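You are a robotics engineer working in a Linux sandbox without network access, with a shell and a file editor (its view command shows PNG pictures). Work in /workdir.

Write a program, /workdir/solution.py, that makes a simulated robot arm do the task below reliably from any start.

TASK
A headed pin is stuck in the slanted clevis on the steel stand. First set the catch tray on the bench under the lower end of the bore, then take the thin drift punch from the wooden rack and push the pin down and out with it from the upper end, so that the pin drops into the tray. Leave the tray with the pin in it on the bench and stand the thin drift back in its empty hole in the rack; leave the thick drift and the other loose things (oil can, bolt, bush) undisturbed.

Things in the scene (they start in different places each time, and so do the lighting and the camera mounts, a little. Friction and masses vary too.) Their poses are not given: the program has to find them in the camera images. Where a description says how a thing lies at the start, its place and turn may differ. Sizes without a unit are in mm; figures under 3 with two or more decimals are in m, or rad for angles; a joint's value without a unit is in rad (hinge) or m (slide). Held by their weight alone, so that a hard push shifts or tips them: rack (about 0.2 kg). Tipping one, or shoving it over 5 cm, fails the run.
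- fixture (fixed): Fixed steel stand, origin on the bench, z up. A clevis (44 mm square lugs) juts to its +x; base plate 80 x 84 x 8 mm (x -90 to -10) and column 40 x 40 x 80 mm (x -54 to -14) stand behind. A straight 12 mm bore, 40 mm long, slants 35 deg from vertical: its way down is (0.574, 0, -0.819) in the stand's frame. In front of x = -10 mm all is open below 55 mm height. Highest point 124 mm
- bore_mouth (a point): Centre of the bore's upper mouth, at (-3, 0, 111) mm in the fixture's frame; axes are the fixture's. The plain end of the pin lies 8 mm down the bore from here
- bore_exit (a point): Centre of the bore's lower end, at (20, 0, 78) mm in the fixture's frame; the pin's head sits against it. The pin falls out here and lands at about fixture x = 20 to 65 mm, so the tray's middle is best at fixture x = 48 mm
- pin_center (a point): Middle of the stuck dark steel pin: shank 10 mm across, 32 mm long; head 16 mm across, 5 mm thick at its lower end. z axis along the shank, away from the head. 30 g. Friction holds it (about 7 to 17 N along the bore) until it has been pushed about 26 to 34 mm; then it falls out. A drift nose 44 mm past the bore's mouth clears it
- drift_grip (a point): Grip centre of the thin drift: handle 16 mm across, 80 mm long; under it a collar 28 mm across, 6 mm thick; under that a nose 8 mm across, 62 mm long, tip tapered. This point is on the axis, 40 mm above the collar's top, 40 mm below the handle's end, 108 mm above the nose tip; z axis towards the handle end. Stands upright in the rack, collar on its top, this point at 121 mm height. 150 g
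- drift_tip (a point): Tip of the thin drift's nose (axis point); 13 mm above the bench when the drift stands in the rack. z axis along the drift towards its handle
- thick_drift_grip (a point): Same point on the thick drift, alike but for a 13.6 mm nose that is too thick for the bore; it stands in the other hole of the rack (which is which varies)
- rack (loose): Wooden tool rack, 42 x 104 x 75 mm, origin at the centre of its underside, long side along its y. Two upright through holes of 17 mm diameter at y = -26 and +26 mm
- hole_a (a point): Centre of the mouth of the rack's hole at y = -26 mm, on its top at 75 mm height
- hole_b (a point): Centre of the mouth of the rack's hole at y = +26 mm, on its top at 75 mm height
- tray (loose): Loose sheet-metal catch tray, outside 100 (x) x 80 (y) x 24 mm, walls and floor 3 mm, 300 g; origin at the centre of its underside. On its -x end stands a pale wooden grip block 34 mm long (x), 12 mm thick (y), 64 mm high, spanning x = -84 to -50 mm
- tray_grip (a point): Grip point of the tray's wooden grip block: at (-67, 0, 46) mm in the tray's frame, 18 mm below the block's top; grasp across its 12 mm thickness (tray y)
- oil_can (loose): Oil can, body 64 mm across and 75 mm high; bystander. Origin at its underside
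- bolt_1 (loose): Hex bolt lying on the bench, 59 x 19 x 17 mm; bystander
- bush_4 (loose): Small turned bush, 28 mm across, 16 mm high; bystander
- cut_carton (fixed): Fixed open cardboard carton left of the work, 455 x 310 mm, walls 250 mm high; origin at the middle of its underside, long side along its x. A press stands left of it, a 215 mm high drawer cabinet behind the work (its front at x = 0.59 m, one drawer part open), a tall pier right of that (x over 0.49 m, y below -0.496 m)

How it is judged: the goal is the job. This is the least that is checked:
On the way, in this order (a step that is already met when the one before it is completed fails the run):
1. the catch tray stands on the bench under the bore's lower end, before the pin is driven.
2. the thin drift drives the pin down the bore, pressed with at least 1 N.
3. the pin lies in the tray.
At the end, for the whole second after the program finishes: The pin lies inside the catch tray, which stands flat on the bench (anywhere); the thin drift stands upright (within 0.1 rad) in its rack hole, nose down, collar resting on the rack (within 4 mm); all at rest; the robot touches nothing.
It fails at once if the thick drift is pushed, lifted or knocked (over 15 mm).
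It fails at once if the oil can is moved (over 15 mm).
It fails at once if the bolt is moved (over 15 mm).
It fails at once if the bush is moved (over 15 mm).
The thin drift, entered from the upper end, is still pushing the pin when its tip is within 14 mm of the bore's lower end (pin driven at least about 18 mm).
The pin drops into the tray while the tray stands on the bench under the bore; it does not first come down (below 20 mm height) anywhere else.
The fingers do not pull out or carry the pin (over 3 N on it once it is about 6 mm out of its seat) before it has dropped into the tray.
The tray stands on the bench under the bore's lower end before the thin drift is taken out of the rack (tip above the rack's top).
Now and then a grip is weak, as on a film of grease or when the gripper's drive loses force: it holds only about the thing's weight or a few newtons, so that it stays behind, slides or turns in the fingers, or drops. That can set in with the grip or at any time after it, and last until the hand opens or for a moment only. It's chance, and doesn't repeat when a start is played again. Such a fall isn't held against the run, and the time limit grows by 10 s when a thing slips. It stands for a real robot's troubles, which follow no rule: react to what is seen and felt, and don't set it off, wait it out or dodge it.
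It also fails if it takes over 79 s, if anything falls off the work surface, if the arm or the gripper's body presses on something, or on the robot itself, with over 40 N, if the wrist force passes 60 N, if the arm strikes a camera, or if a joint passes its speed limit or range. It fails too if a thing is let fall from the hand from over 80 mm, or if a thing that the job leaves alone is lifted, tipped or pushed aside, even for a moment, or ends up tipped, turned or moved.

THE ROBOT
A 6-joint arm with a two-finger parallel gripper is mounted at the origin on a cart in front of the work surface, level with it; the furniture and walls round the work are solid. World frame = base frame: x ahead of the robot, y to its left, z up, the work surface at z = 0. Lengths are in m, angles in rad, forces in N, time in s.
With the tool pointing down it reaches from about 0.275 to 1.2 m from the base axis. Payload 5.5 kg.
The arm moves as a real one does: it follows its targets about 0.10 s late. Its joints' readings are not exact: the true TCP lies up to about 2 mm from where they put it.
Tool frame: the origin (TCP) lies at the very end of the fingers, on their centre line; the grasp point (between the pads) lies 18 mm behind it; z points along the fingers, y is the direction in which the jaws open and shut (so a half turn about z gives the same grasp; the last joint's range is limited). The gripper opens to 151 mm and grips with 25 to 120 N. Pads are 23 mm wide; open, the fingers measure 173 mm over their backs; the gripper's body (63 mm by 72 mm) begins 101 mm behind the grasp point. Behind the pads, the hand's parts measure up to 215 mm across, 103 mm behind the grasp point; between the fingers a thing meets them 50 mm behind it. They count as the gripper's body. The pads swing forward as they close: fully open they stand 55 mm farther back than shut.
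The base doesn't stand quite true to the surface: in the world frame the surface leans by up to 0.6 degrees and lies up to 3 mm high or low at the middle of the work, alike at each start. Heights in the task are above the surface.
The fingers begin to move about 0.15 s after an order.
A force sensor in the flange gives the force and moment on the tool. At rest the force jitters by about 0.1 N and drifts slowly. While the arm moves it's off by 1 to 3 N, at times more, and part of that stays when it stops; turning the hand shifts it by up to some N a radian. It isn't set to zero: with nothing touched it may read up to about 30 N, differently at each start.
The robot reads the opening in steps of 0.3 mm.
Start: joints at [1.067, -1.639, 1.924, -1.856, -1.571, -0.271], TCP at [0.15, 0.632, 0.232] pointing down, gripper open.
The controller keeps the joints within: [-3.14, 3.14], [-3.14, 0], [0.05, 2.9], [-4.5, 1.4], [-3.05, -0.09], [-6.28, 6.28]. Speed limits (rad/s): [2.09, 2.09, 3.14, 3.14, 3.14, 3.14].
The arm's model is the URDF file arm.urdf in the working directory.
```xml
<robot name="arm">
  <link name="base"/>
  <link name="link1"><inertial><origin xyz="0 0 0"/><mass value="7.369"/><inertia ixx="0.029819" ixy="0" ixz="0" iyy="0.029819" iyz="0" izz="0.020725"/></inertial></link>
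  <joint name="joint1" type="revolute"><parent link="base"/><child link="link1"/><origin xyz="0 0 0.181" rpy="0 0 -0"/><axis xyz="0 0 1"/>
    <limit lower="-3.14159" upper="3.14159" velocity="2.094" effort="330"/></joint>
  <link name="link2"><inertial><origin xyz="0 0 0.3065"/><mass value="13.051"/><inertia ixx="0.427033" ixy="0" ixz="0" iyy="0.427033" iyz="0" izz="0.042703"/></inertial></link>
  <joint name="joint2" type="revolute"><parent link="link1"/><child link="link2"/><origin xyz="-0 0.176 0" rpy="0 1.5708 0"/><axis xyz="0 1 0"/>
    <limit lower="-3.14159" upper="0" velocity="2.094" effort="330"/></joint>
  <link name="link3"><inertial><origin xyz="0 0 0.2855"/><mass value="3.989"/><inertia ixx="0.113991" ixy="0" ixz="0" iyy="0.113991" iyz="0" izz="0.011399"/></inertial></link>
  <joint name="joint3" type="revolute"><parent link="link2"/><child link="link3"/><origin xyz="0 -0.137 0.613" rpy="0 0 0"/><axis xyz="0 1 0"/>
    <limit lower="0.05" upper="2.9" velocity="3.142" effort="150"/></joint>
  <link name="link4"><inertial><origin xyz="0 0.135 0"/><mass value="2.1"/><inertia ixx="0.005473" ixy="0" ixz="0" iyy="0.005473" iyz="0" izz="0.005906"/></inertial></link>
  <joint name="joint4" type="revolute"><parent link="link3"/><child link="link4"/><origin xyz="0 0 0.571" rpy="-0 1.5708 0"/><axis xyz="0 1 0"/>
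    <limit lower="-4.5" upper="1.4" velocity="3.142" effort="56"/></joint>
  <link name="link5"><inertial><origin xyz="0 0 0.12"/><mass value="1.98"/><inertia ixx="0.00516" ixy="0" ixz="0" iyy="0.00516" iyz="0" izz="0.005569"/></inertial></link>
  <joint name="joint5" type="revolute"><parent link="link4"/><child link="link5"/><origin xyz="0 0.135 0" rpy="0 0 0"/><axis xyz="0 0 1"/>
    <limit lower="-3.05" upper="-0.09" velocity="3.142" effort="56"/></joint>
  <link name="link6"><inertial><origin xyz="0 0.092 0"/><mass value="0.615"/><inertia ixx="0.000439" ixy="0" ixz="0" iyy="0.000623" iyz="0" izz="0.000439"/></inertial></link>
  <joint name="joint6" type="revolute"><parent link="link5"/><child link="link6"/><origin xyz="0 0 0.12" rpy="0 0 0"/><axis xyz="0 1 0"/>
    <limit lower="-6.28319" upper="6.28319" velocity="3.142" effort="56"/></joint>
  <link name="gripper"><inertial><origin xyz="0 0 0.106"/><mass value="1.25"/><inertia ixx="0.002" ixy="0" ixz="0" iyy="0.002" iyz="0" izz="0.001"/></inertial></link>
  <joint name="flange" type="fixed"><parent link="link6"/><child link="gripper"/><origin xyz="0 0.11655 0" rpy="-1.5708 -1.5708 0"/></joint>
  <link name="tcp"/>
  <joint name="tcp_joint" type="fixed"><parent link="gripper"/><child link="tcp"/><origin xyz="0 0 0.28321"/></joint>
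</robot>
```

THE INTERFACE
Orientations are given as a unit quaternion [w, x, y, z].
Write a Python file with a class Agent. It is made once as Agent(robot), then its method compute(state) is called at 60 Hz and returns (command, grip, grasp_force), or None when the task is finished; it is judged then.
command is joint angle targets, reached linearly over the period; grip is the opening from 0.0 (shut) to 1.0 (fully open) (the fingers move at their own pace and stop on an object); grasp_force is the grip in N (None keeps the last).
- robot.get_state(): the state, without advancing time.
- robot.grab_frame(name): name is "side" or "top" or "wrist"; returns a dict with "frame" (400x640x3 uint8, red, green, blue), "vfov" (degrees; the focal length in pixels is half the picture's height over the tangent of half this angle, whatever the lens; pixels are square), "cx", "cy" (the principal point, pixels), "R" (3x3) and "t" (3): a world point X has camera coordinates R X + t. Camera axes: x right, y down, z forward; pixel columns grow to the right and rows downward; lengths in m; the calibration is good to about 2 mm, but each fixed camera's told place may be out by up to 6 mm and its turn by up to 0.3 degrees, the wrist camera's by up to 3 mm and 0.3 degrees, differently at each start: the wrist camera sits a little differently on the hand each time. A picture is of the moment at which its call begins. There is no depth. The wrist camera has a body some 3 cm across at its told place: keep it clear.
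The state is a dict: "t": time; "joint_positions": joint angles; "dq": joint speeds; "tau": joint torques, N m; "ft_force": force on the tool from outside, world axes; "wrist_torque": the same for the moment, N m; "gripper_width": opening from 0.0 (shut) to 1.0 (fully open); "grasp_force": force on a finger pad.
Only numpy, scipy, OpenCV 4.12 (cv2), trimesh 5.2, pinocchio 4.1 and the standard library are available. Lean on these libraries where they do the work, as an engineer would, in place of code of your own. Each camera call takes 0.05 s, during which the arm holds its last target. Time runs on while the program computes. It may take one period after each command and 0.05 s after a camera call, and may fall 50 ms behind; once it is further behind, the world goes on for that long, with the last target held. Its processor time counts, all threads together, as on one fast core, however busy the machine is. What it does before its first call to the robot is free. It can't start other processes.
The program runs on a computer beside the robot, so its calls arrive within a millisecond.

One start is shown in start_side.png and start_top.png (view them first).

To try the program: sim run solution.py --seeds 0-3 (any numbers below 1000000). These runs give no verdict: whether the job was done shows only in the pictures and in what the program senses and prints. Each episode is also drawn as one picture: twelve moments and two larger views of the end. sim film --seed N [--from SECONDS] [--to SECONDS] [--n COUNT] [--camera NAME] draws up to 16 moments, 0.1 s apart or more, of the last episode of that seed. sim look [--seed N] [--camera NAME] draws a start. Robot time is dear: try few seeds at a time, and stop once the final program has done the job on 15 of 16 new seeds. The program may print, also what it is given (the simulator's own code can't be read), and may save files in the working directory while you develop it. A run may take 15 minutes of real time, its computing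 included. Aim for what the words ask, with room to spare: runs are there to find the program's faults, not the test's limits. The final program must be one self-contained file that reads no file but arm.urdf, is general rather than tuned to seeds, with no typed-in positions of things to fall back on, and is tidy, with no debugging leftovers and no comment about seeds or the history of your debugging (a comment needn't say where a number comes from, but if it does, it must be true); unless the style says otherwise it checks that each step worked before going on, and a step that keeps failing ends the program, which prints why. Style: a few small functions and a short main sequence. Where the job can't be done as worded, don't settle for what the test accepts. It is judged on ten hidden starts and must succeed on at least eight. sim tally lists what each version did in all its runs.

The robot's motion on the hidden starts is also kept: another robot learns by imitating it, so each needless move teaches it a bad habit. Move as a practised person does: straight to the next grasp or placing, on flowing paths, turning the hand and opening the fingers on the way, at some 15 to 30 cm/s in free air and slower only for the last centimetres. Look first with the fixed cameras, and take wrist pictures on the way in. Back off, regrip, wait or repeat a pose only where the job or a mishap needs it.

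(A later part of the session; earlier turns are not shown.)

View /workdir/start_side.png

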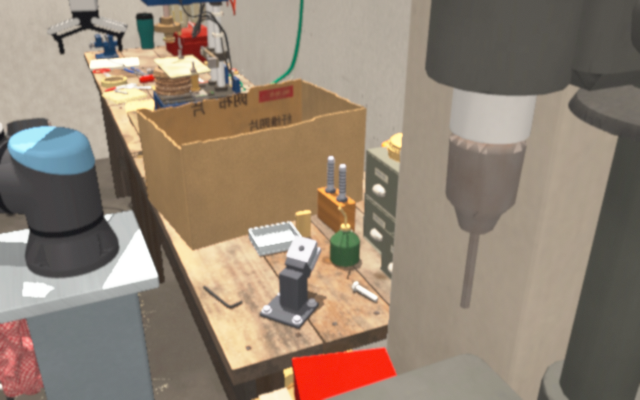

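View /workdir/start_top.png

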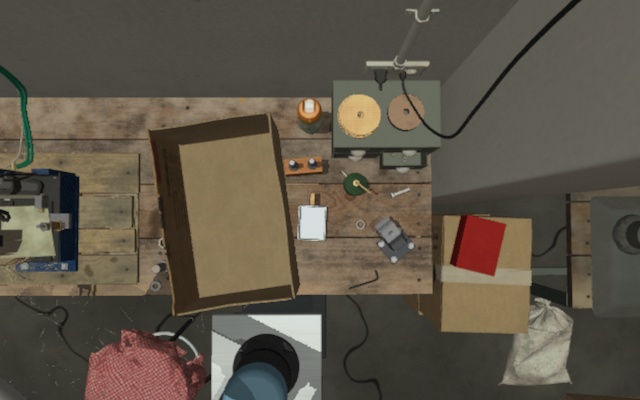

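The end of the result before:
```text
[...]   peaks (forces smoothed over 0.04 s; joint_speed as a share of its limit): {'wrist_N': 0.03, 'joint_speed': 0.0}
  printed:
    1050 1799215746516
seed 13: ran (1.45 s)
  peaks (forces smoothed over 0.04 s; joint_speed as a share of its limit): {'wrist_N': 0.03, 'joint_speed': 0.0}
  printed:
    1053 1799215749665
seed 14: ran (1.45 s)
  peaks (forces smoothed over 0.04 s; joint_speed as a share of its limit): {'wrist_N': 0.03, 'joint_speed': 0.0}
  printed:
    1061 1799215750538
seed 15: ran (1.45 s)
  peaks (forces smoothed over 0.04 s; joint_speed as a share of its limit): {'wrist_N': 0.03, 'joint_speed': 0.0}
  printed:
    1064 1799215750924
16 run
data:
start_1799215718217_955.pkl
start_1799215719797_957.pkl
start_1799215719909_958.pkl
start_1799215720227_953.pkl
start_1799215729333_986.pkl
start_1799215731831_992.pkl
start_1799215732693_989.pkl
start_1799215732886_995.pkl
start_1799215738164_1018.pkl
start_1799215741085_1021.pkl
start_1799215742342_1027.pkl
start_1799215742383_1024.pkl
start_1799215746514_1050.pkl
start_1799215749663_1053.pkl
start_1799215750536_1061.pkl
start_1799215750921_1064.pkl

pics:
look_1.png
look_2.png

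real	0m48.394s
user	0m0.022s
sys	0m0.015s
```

```bash
cd /workdir; cat > dev/v1.py <<'E'
import pickle,glob,os,cv2,numpy as np
np.set_printoptions(precision=4,suppress=True,linewidth=150)
fs=sorted(glob.glob('data/start_*_*.pkl'),key=lambda f:int(f.split('_')[-1][:-4]))
for i,f in enumerate(fs): os.rename(f,f'data/s{i}.pkl')
import pinocchio as pin
m=pin.buildModelFromUrdf('arm.urdf');d=m.createData()
T=[];S=[]
for i in range(16):
    D=pickle.load(open(f'data/s{i}.pkl','rb'))
    if i<3:
        print(D['st'])
        for n in('side','top','wrist'):
            c=D[n];print(n,c.keys(),c['vfov'],c['cx'],c['cy'],-c['R'].T@c['t']);print(c['R'])
        pin.framesForwardKinematics(m,d,np.array(D['st']['joint_positions']));M=d.oMf[m.getFrameId('tcp')]
        c=D['wrist'];print(M);print('cam in tcp',M.rotation.T@(-c['R'].T@c['t']-M.translation));print(M.rotation.T@c['R'].T)
    T.append(cv2.resize(D['top']['frame'][130:310,270:450],None,fx=2.5,fy=2.5,interpolation=cv2.INTER_CUBIC))
    S.append(cv2.resize(D['side']['frame'][140:350,200:420],None,fx=2,fy=2,interpolation=cv2.INTER_CUBIC))
for n,L in(('top',T),('side',S)):
    cv2.imwrite(f'pics/m_{n}.png',np.vstack([np.hstack(L[4*i:4*i+4]) for i in range(4)])[...,::-1])
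E
python3 dev/v1.py
```

View /workdir/pics/m_top.png

View /workdir/pics/m_side.png

```text
{'t': 0.0, 'joint_positions': array([ 1.067 , -1.6387,  1.9242, -1.8563, -1.5708, -0.271 ]), 'dq': array([ 0.0011, -0.0008, -0.0034, -0.0009, -0.0034,  0.0003]), 'tau': array([  0.034 , -40.3316, -47.1697,  -4.5313,  -0.0086,   0.0018]), 'ft_force': array([  8.126 ,  15.774 , -26.4314]), 'wrist_torque': array([ 0.4104, -0.4982, -0.1703]), 'grasp_force': 0.0, 'gripper_width': 1.0005039787798409}
side dict_keys(['frame', 'vfov', 'cx', 'cy', 'R', 't']) 36.270049891049894 313.474637581093 201.19912855291525 [-0.0133 -1.2416  0.664 ]
[[ 0.906  -0.4227 -0.0228]
 [-0.2019 -0.3841 -0.9009]
 [ 0.3721  0.8208 -0.4334]]
top dict_keys(['frame', 'vfov', 'cx', 'cy', 'R', 't']) 45.37778566501107 325.9507926429827 201.09310678064872 [ 0.4216 -0.1415  1.4081]
[[ 0.0027 -1.     -0.0018]
 [-0.9986 -0.0026 -0.0532]
 [ 0.0532  0.0019 -0.9986]]
wrist dict_keys(['frame', 'vfov', 'cx', 'cy', 'R', 't']) 69.91997154517482 322.86865644981697 200.01782547839323 [0.1836 0.7272 0.455 ]
[[ 0.9728 -0.2318  0.0002]
 [-0.216  -0.906   0.364 ]
 [-0.0842 -0.3541 -0.9314]]
  R =
    0.230681     0.973029 -2.75991e-06
    0.973029    -0.230681 -1.98617e-05
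-1.99627e-05  1.89625e-06           -1
  p = 0.149967 0.632467 0.232001

cam in tcp [ 0.0999  0.0109 -0.223 ]
[[-0.0012 -0.9314 -0.364 ]
 [ 1.     -0.0012 -0.0003]
 [-0.0002 -0.364   0.9314]]
{'t': 0.0, 'joint_positions': array([ 1.067 , -1.6387,  1.9242, -1.8563, -1.5708, -0.271 ]), 'dq': array([-0.0008,  0.0005, -0.003 ,  0.0001,  0.002 ,  0.0027]), 'tau': array([  0.035 , -40.3376, -47.1674,  -4.5306,  -0.0035,   0.0042]), 'ft_force': array([  2.3921, -14.9267,  -6.8127]), 'wrist_torque': array([-0.1663,  0.0503, -0.1571]), 'grasp_force': 0.0, 'gripper_width': 1.0005039787798409}
side dict_keys(['frame', 'vfov', 'cx', 'cy', 'R', 't']) 36.270049891049894 313.474637581093 201.19912855291525 [ 0.0043 -1.2367  0.6872]
[[ 0.9117 -0.4107 -0.0109]
 [-0.1993 -0.419  -0.8858]
 [ 0.3593  0.8098 -0.4639]]
top dict_keys(['frame', 'vfov', 'cx', 'cy', 'R', 't']) 45.37778566501107 325.9507926429827 201.09310678064872 [ 0.4213 -0.1522  1.4036]
[[-0.0193 -0.9998  0.0027]
 [-0.9994  0.0192 -0.0287]
 [ 0.0286 -0.0033 -0.9996]]
wrist dict_keys(['frame', 'vfov', 'cx', 'cy', 'R', 't']) 69.91997154517482 322.86865644981697 200.01782547839323 [0.1836 0.7272 0.455 ]
[[ 0.9728 -0.2318  0.0002]
 [-0.216  -0.906   0.364 ]
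 [-0.0842 -0.3541 -0.9314]]
  R =
    0.230699     0.973025  2.42221e-06
    0.973025    -0.230699 -3.92572e-06
-3.26102e-06  3.26253e-06           -1
  p = 0.149965 0.632482 0.232006

cam in tcp [ 0.0999  0.0109 -0.223 ]
[[-0.0012 -0.9314 -0.364 ]
 [ 1.     -0.0011 -0.0003]
 [-0.0002 -0.364   0.9314]]
{'t': 0.0, 'joint_positions': array([ 1.067 , -1.6387,  1.9242, -1.8563, -1.5708, -0.271 ]), 'dq': array([-0.0011, -0.0012,  0.0011,  0.0012,  0.0006, -0.0018]), 'tau': array([  0.0341, -40.3416, -47.1699,  -4.5314,  -0.0081,  -0.0033]), 'ft_force': array([ -0.6062,  -5.7794, -22.6531]), 'wrist_torque': array([ 0.1618,  0.3234, -0.0857]), 'grasp_force': 0.0, 'gripper_width': 1.0005039787798409}
side dict_keys(['frame', 'vfov', 'cx', 'cy', 'R', 't']) 36.270049891049894 313.474637581093 201.19912855291525 [ 0.0094 -1.2418  0.6822]
[[ 0.9125 -0.4087 -0.018 ]
 [-0.1902 -0.3848 -0.9032]
 [ 0.3623  0.8276 -0.4289]]
top dict_keys(['frame', 'vfov', 'cx', 'cy', 'R', 't']) 45.37778566501107 325.9507926429827 201.09310678064872 [ 0.4076 -0.1598  1.4324]
[[-0.0294 -0.9995 -0.0076]
 [-0.9983  0.0298 -0.0507]
 [ 0.0509  0.0061 -0.9987]]
wrist dict_keys(['frame', 'vfov', 'cx', 'cy', 'R', 't']) 69.91997154517482 322.86865644981697 200.01782547839323 [0.1836 0.7272 0.455 ]
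[[ 0.9728 -0.2318  0.0002]
 [-0.216  -0.906   0.364 ]
 [-0.0842 -0.3541 -0.9314]]
  R =
    0.230693     0.973027  4.54786e-06
    0.973027    -0.230693 -2.52417e-05
-2.35117e-05  1.02483e-05           -1
  p = 0.149956 0.632475    0.232

cam in tcp [ 0.0999  0.0109 -0.223 ]
[[-0.0012 -0.9314 -0.364 ]
 [ 1.     -0.0011 -0.0003]
 [-0.0002 -0.364   0.9314]]
```

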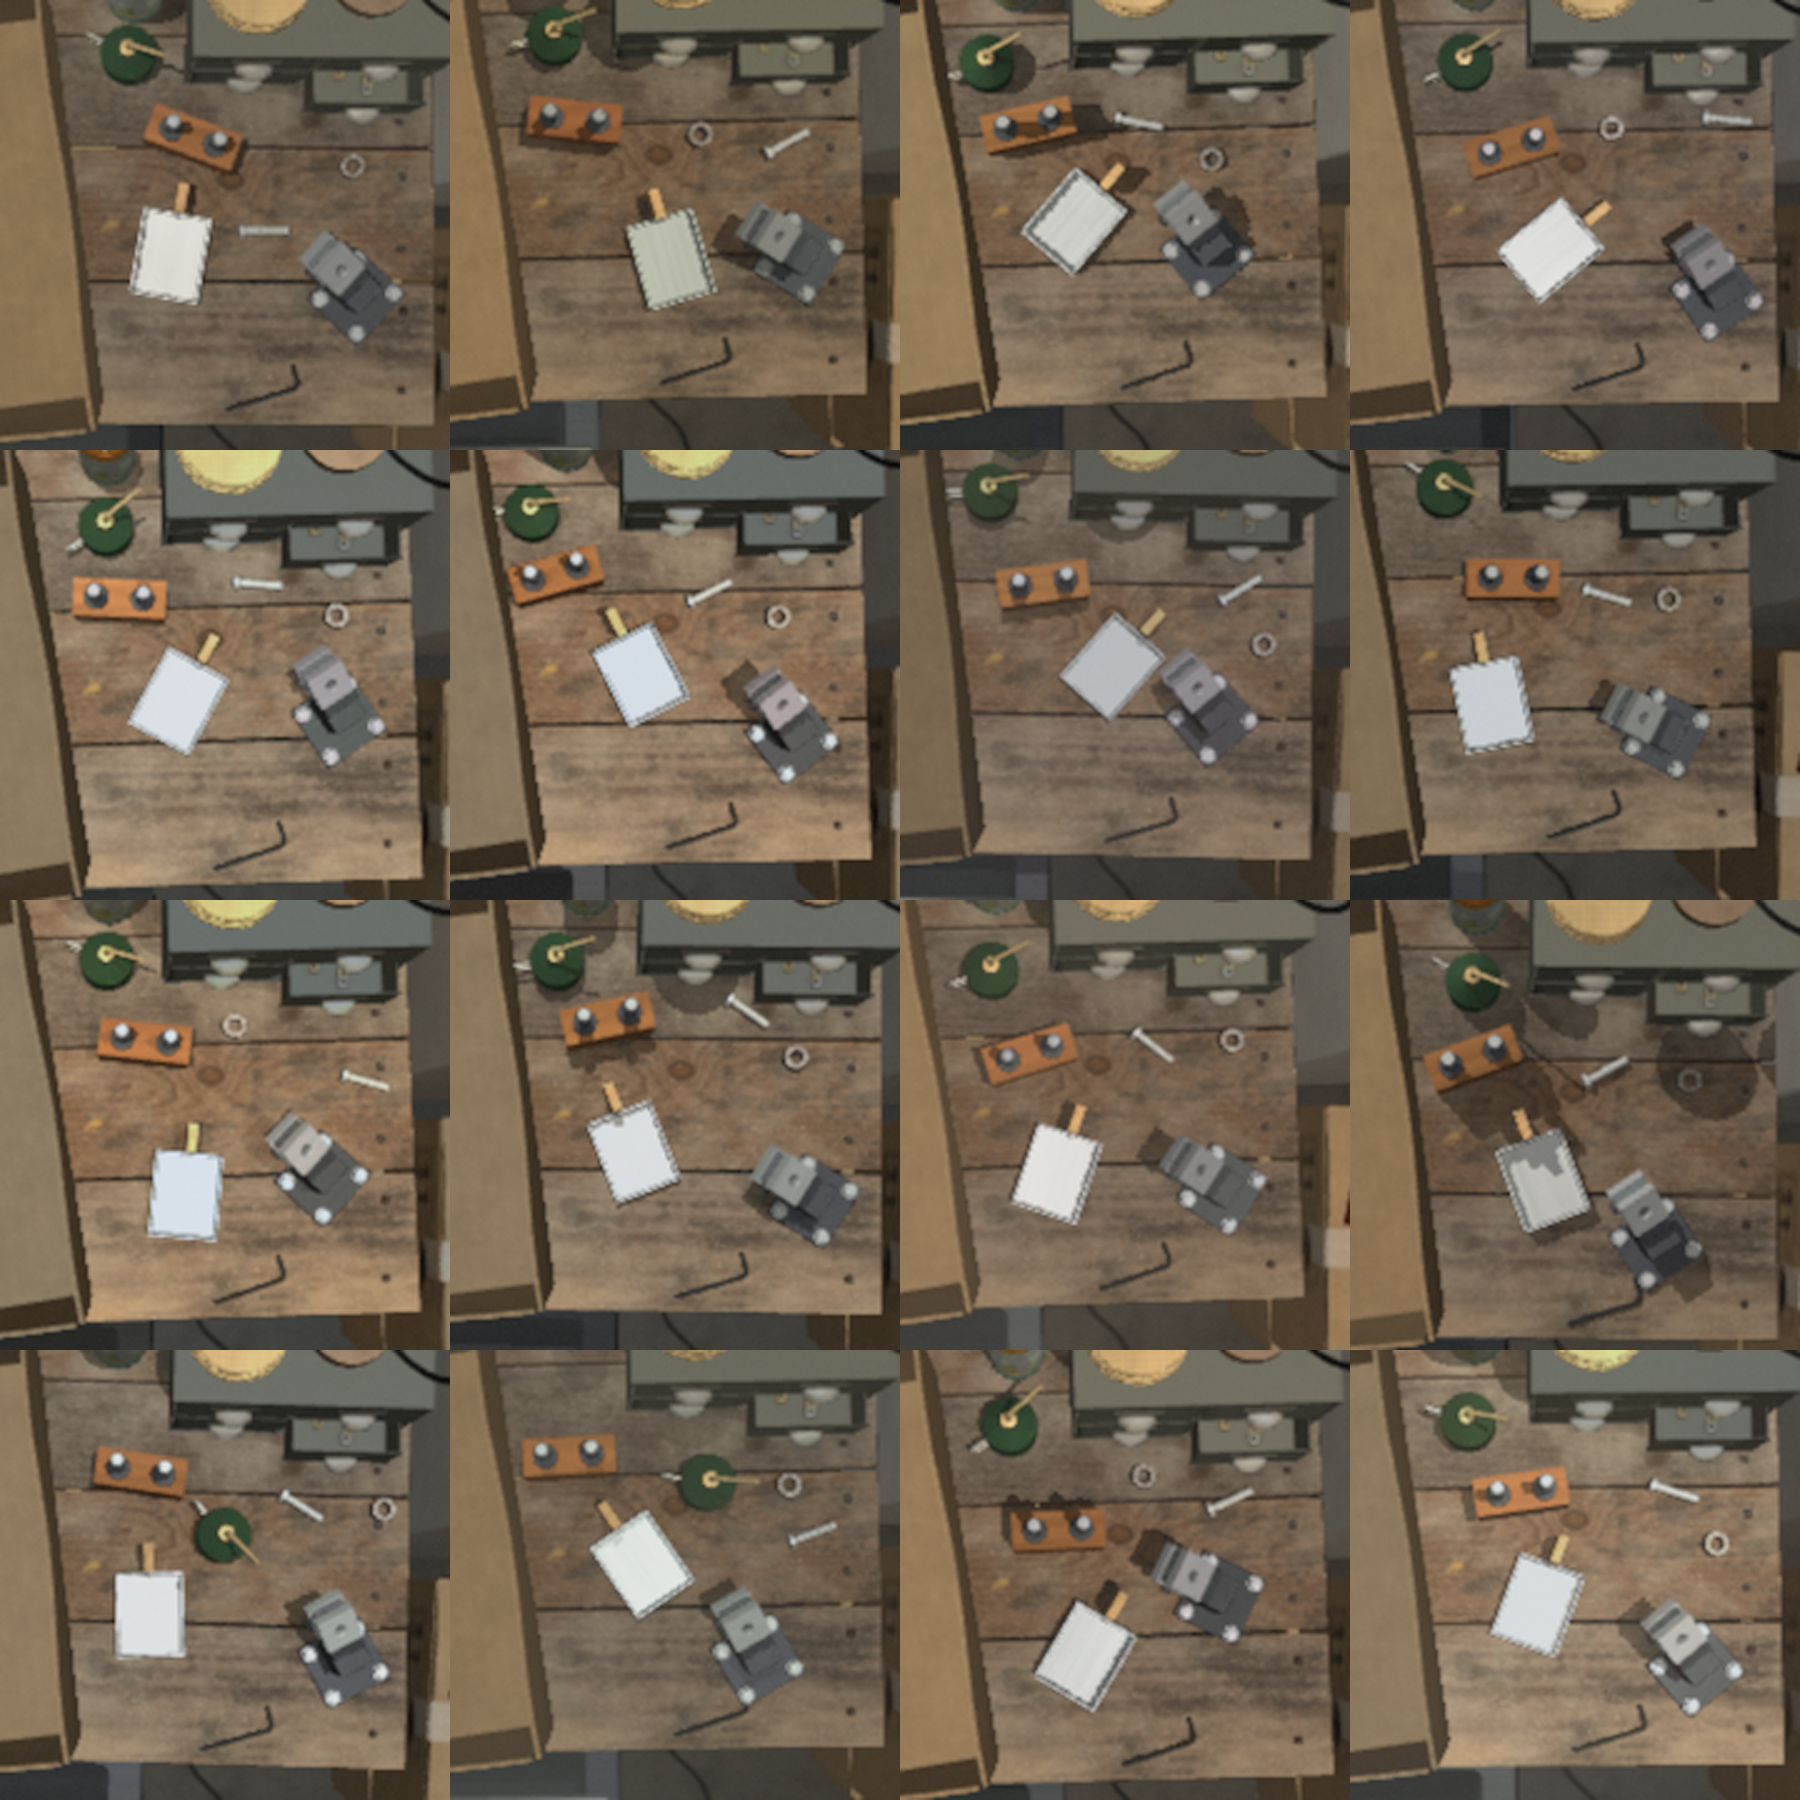

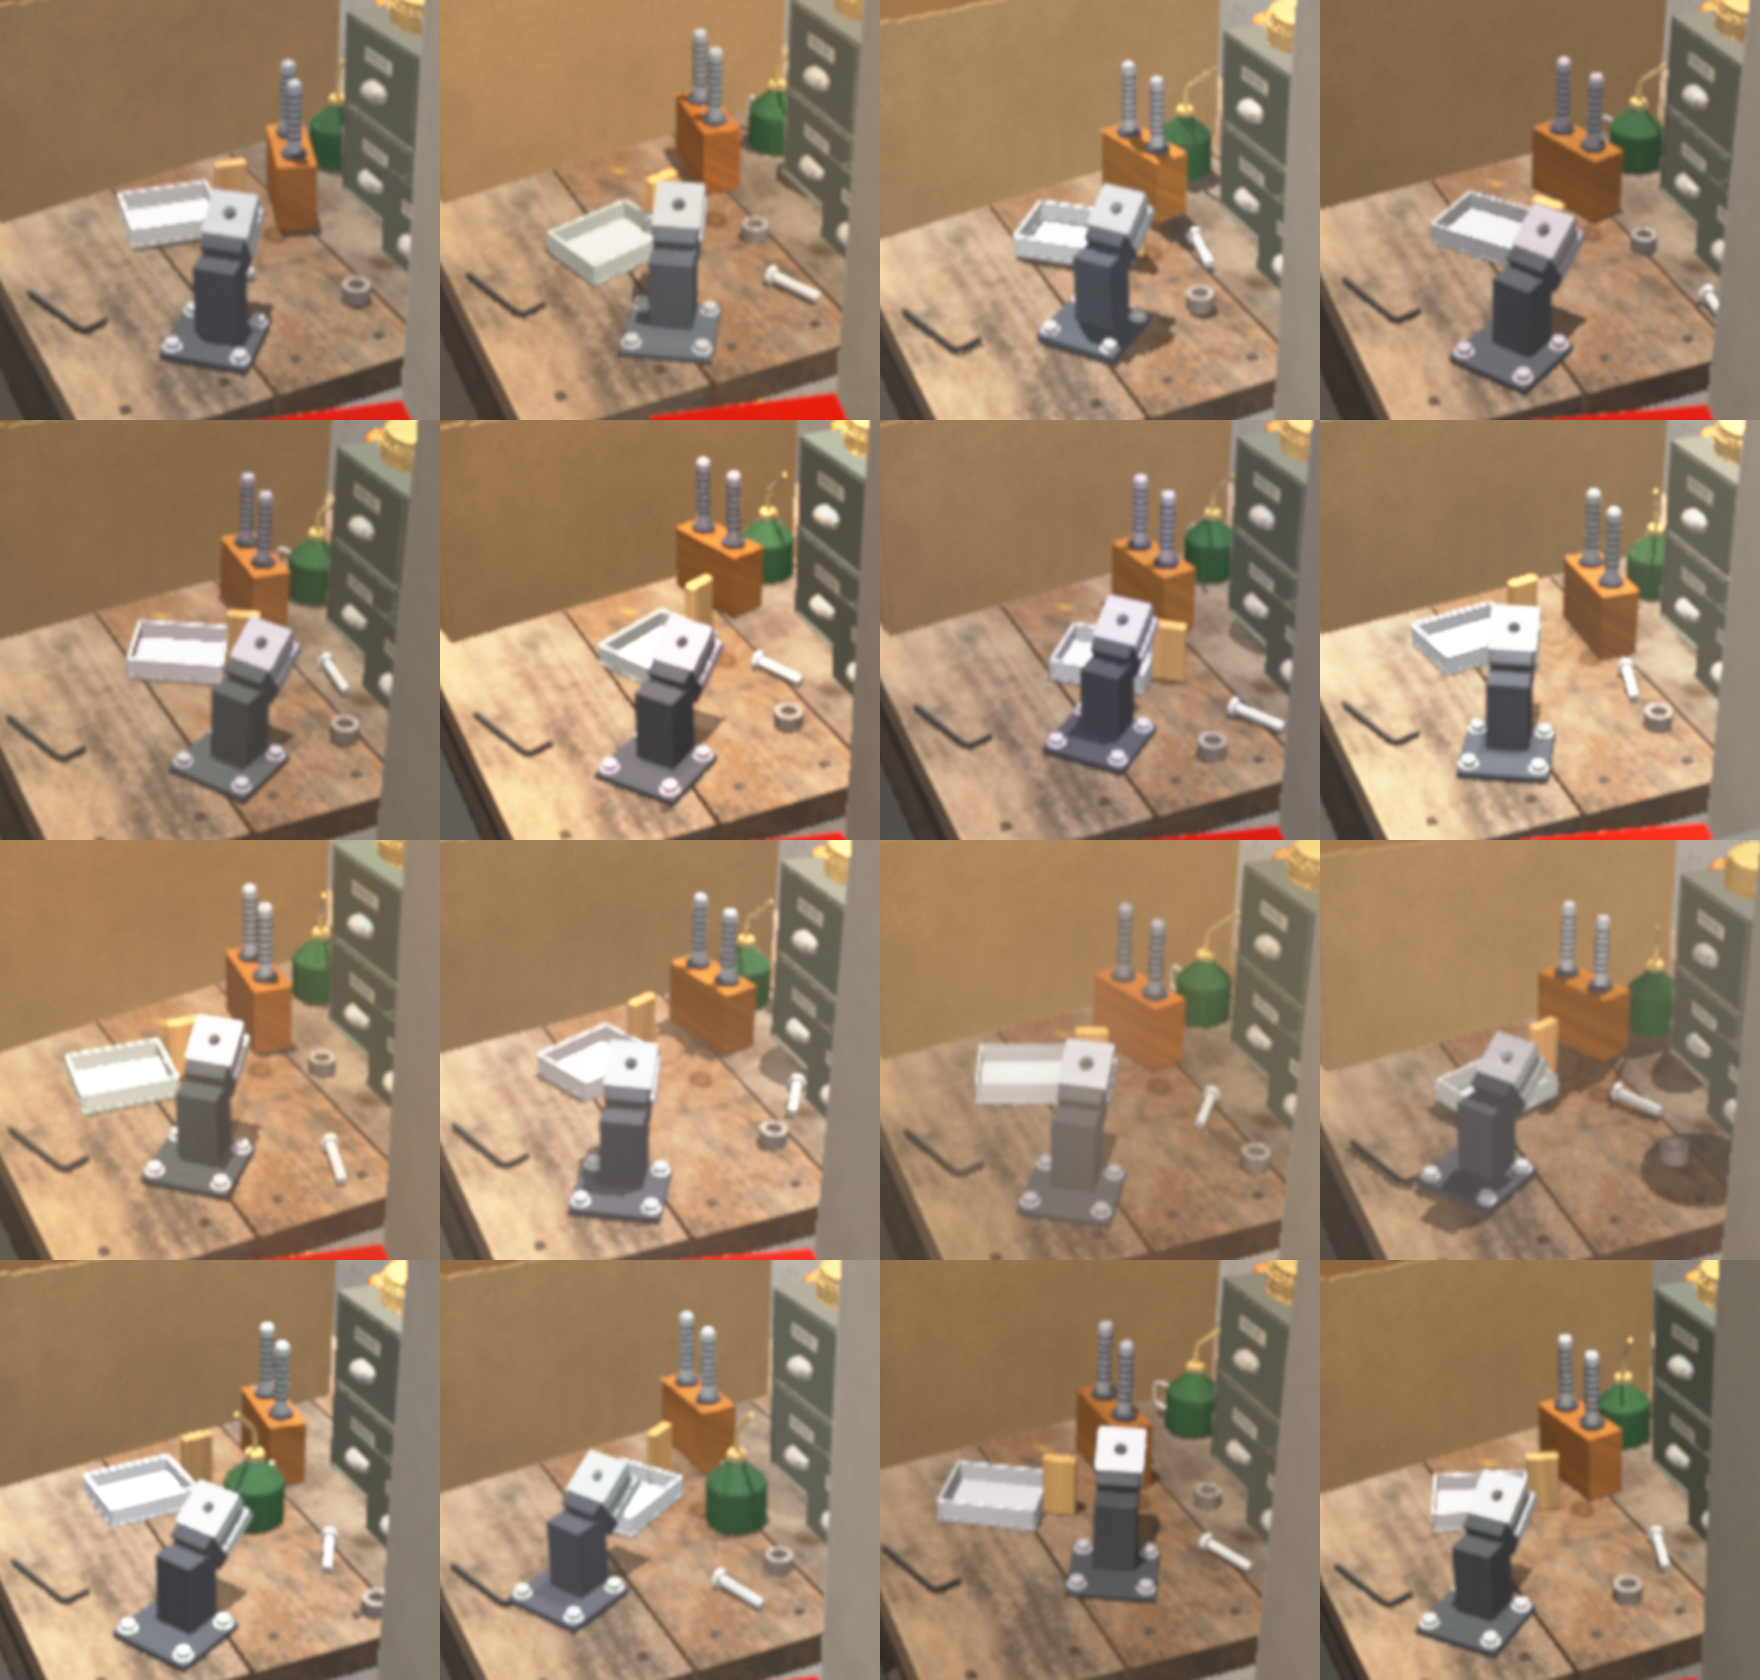

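```bash
cd /workdir; cat > dev/base.py <<'E'
import numpy as np, pinocchio as pin, cv2, pickle, os, time
from scipy.spatial.transform import Rotation as Rot
M=pin.buildModelFromUrdf('/workdir/arm.urdf');D=M.createData();F=M.getFrameId('tcp')
def fk(q):
    pin.framesForwardKinematics(M,D,np.asarray(q));return D.oMf[F].copy()
def ik(T,q):
    q=np.array(q)
    for _ in range(50):
        e=pin.log6(fk(q).actInv(T)).vector
        if e@e<1e-12:break
        J=pin.computeFrameJacobian(M,D,q,F)
        dq=np.linalg.solve(J.T@J+1e-6*np.eye(6),J.T@e);q+=dq/max(1,abs(dq).max()/.3)
    return q
def down(yaw,tilt=0,az=0):
    R=Rot.from_euler('z',yaw).as_matrix()@np.diag([1.,-1,-1])
    return Rot.from_rotvec(tilt*np.array([np.sin(az),-np.cos(az),0])).as_matrix()@R
E
cat > dev/look.py <<'E'
exec(open('/workdir/dev/base.py').read())
class Agent:
    def __init__(s,robot): s.r=robot;s.g=s.run();s.L=[]
    def compute(s,st):
        s.st=st
        try: next(s.g)
        except StopIteration:
            pickle.dump(s.L,open('/workdir/data/look_%d.pkl'%os.getpid(),'wb'));print(os.getpid());return None
        return s.q,s.grip,60
    def mv(s,p,R,T):
        A=fk(s.q);n=int(T*60);w=pin.log3(A.rotation.T@R)
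        for i in range(1,n+1):
            u=i/n;u=u**3*(10-15*u+6*u*u)
            s.q=ik(pin.SE3(A.rotation@pin.exp3(w*u),A.translation+u*(np.array(p)-A.translation)),s.q);yield
    def snap(s,cams=('wrist',)):
        for _ in range(20):yield
        s.L.append(({n:s.r.grab_frame(n) for n in cams},s.st));print(np.round(s.q,2));yield
    def run(s):
        s.q=np.array(s.st['joint_positions']);s.grip=1.
        yield from s.snap(('top','side','wrist'))
        s.grip=.3
        r=np.radians
        yield from s.mv([.2,.42,.36],down(r(70)),1.5)
        yield from s.mv([.40,-.12,.33],down(r(0)),3)
        yield from s.snap(('top','side','wrist'))
        yield from s.mv([.42,-.2,.22],down(r(-60)),1.5)
        yield from s.snap()
        yield from s.mv([.48,-.14,.19],down(r(-90)),1.2)
        yield from s.snap(('top','side','wrist'))
        yield from s.mv([.46,-.2,.19],down(r(-90),r(25),r(90)),1.2)
        yield from s.snap()
        yield from s.mv([.43,-.14,.18],down(r(-170),r(20),r(0)),2)
        yield from s.snap(('top','side','wrist'))
        s.grip=.1
        yield from s.mv([.33,-.34,.18],down(r(-130),r(30),r(50)),2)
        yield from s.snap(('top','side','wrist'))
E
sim run dev/look.py --seeds 3
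```

```text
seed 3: ran (17.0 s)
  peaks (forces smoothed over 0.04 s; joint_speed as a share of its limit): {'wrist_N': 1.21, 'joint_speed': 0.55}
  printed:
    [ 1.07 -1.64  1.92 -1.86 -1.57 -0.27]
    [-0.72 -2.1   2.07 -1.53 -1.57 -0.72]
    [-0.83 -1.98  2.2  -1.79 -1.57  0.22]
    [-0.64 -1.9   2.2  -1.88 -1.57  0.93]
    [-0.98 -1.71  2.06 -1.55 -1.33  0.55]
    [-1.01 -2.29  2.48 -1.95 -1.28  1.99]
    [-1.52 -1.8   2.17 -1.54 -1.22  0.68]
    1128
seed 3 drawn, picture: /workdir/pics/film_17_3.png
1 run
```

```bash
cd /workdir; python3 -c "
import pickle,cv2,numpy as np
L=pickle.load(open('data/look_1128.pkl','rb'))
I=[cv2.resize(l[0]['wrist']['frame'],None,fx=1.5,fy=1.5,interpolation=cv2.INTER_CUBIC) for l in L[1:]]
cv2.imwrite('pics/a.png',np.vstack([np.hstack(I[2*i:2*i+2]) for i in range(3)])[...,::-1])"
```

View /workdir/pics/a.png

View /workdir/pics/film_17_3.png

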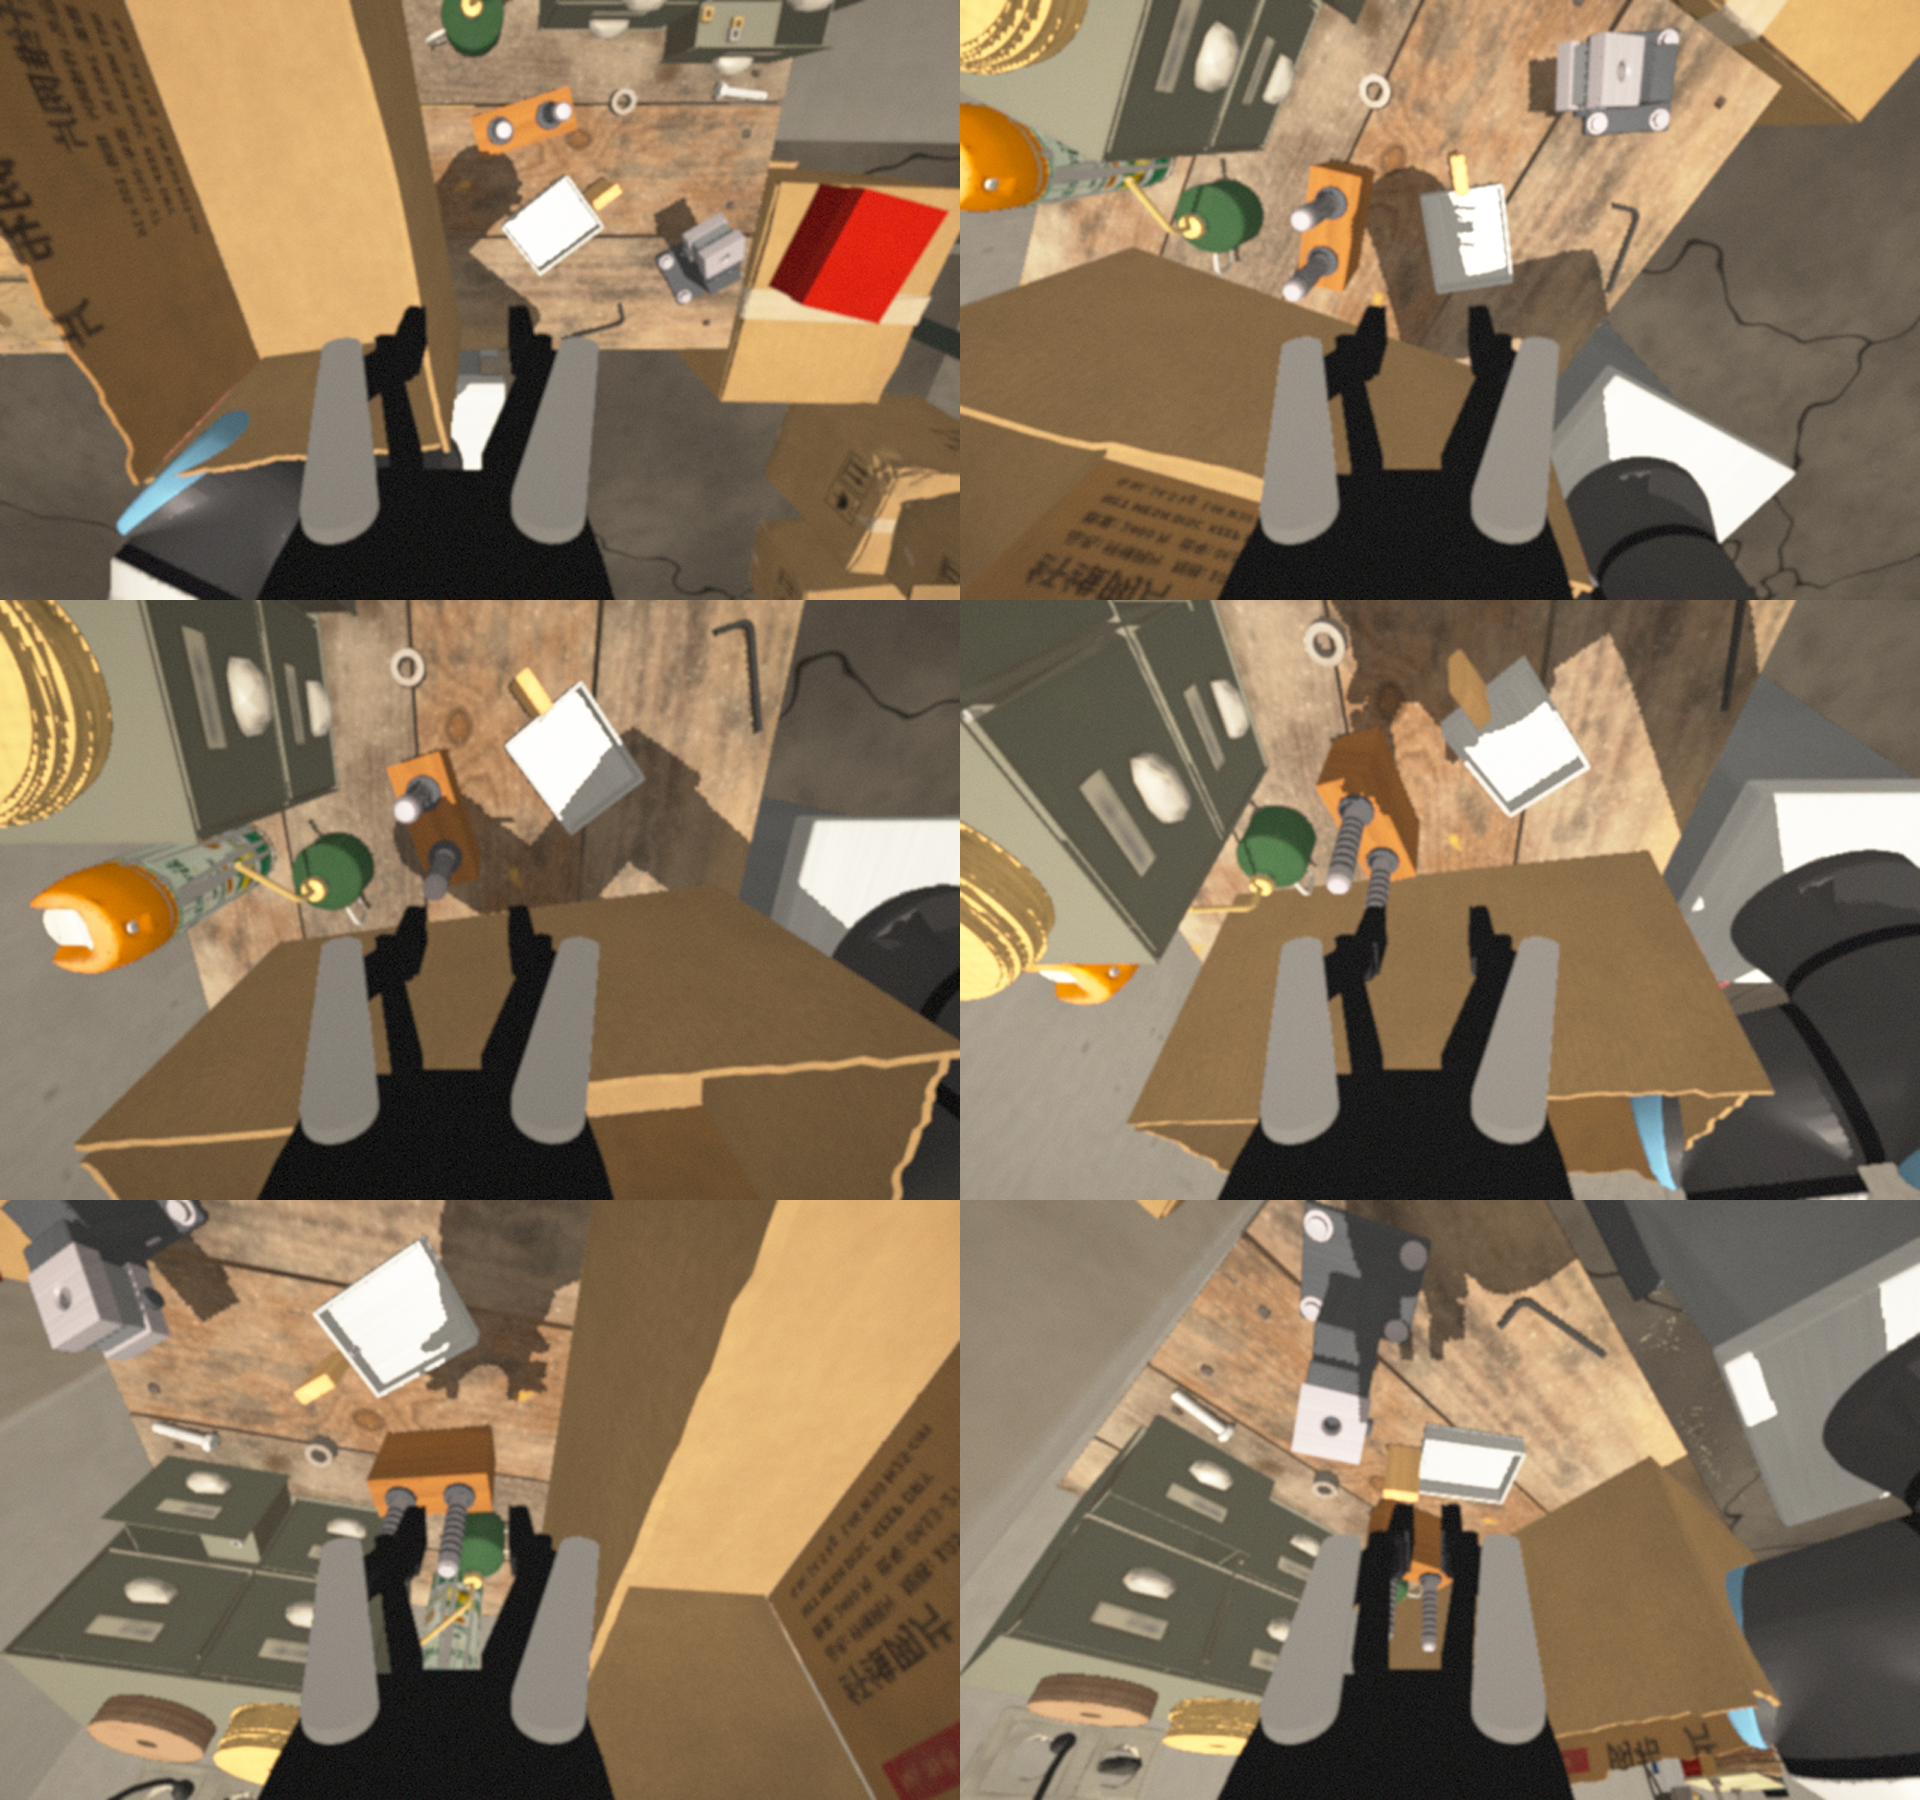

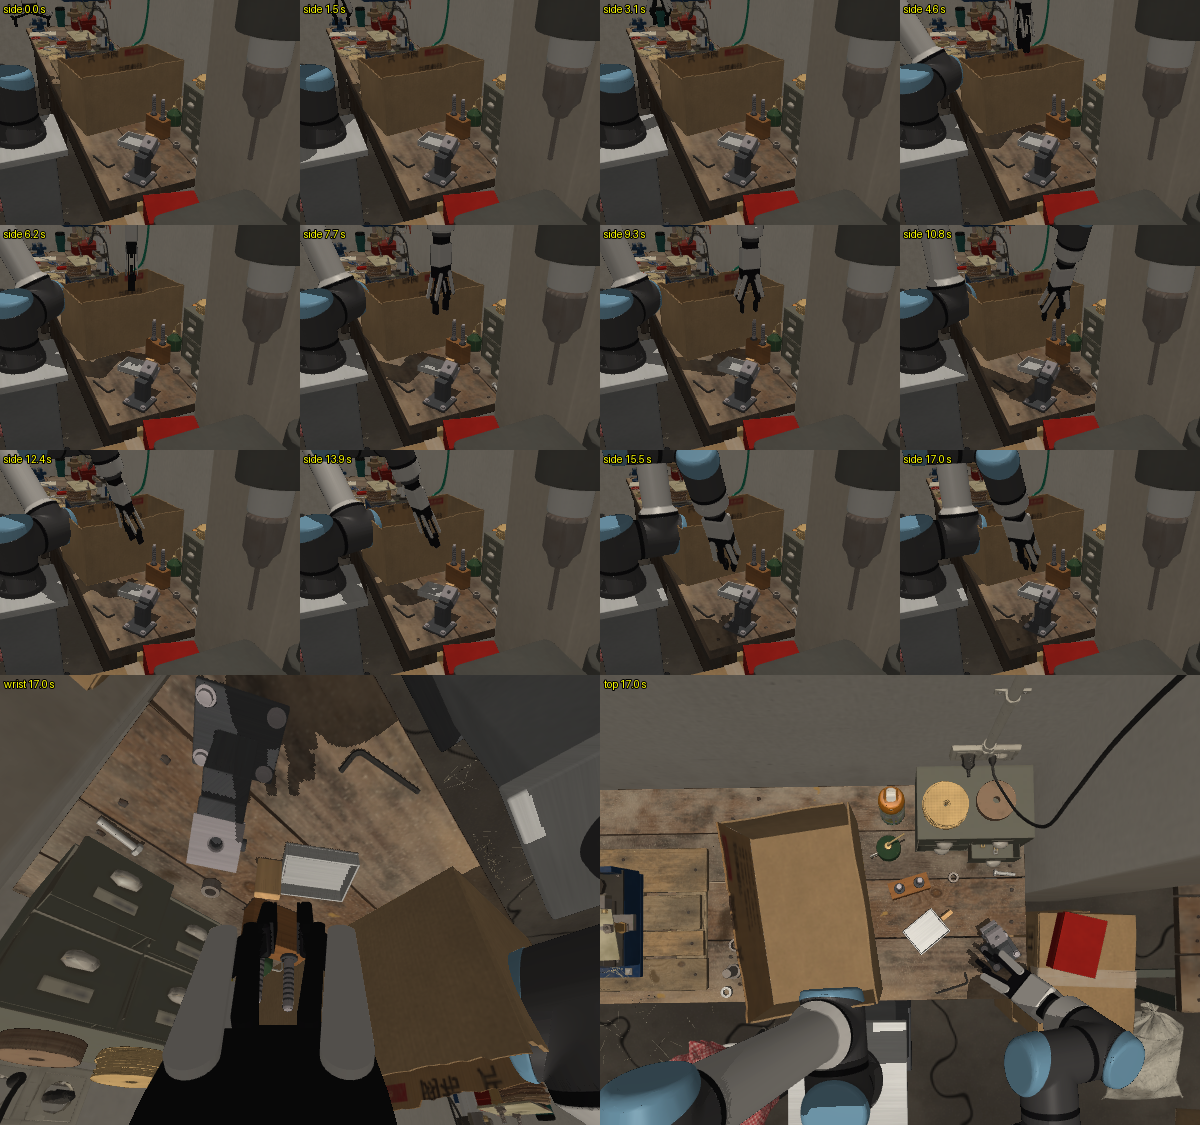

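```bash
cd /workdir; python3 -c "
import pickle,cv2,numpy as np
L=pickle.load(open('data/look_1128.pkl','rb'))
C=[(350,80),(245,152),(288,150),(270,160),(288,205)]
I=[cv2.resize(l[0]['wrist']['frame'][y-60:y+60,x-55:x+55],None,fx=6,fy=6,interpolation=cv2.INTER_CUBIC) for l,(x,y) in zip(L[1:],C)]
I.append(cv2.resize(L[6][0]['wrist']['frame'][60:180,200:310],None,fx=6,fy=6,interpolation=cv2.INTER_CUBIC))
cv2.imwrite('pics/a.png',np.vstack([np.hstack(I[3*i:3*i+3]) for i in range(2)])[...,::-1])"
```

View /workdir/pics/a.png

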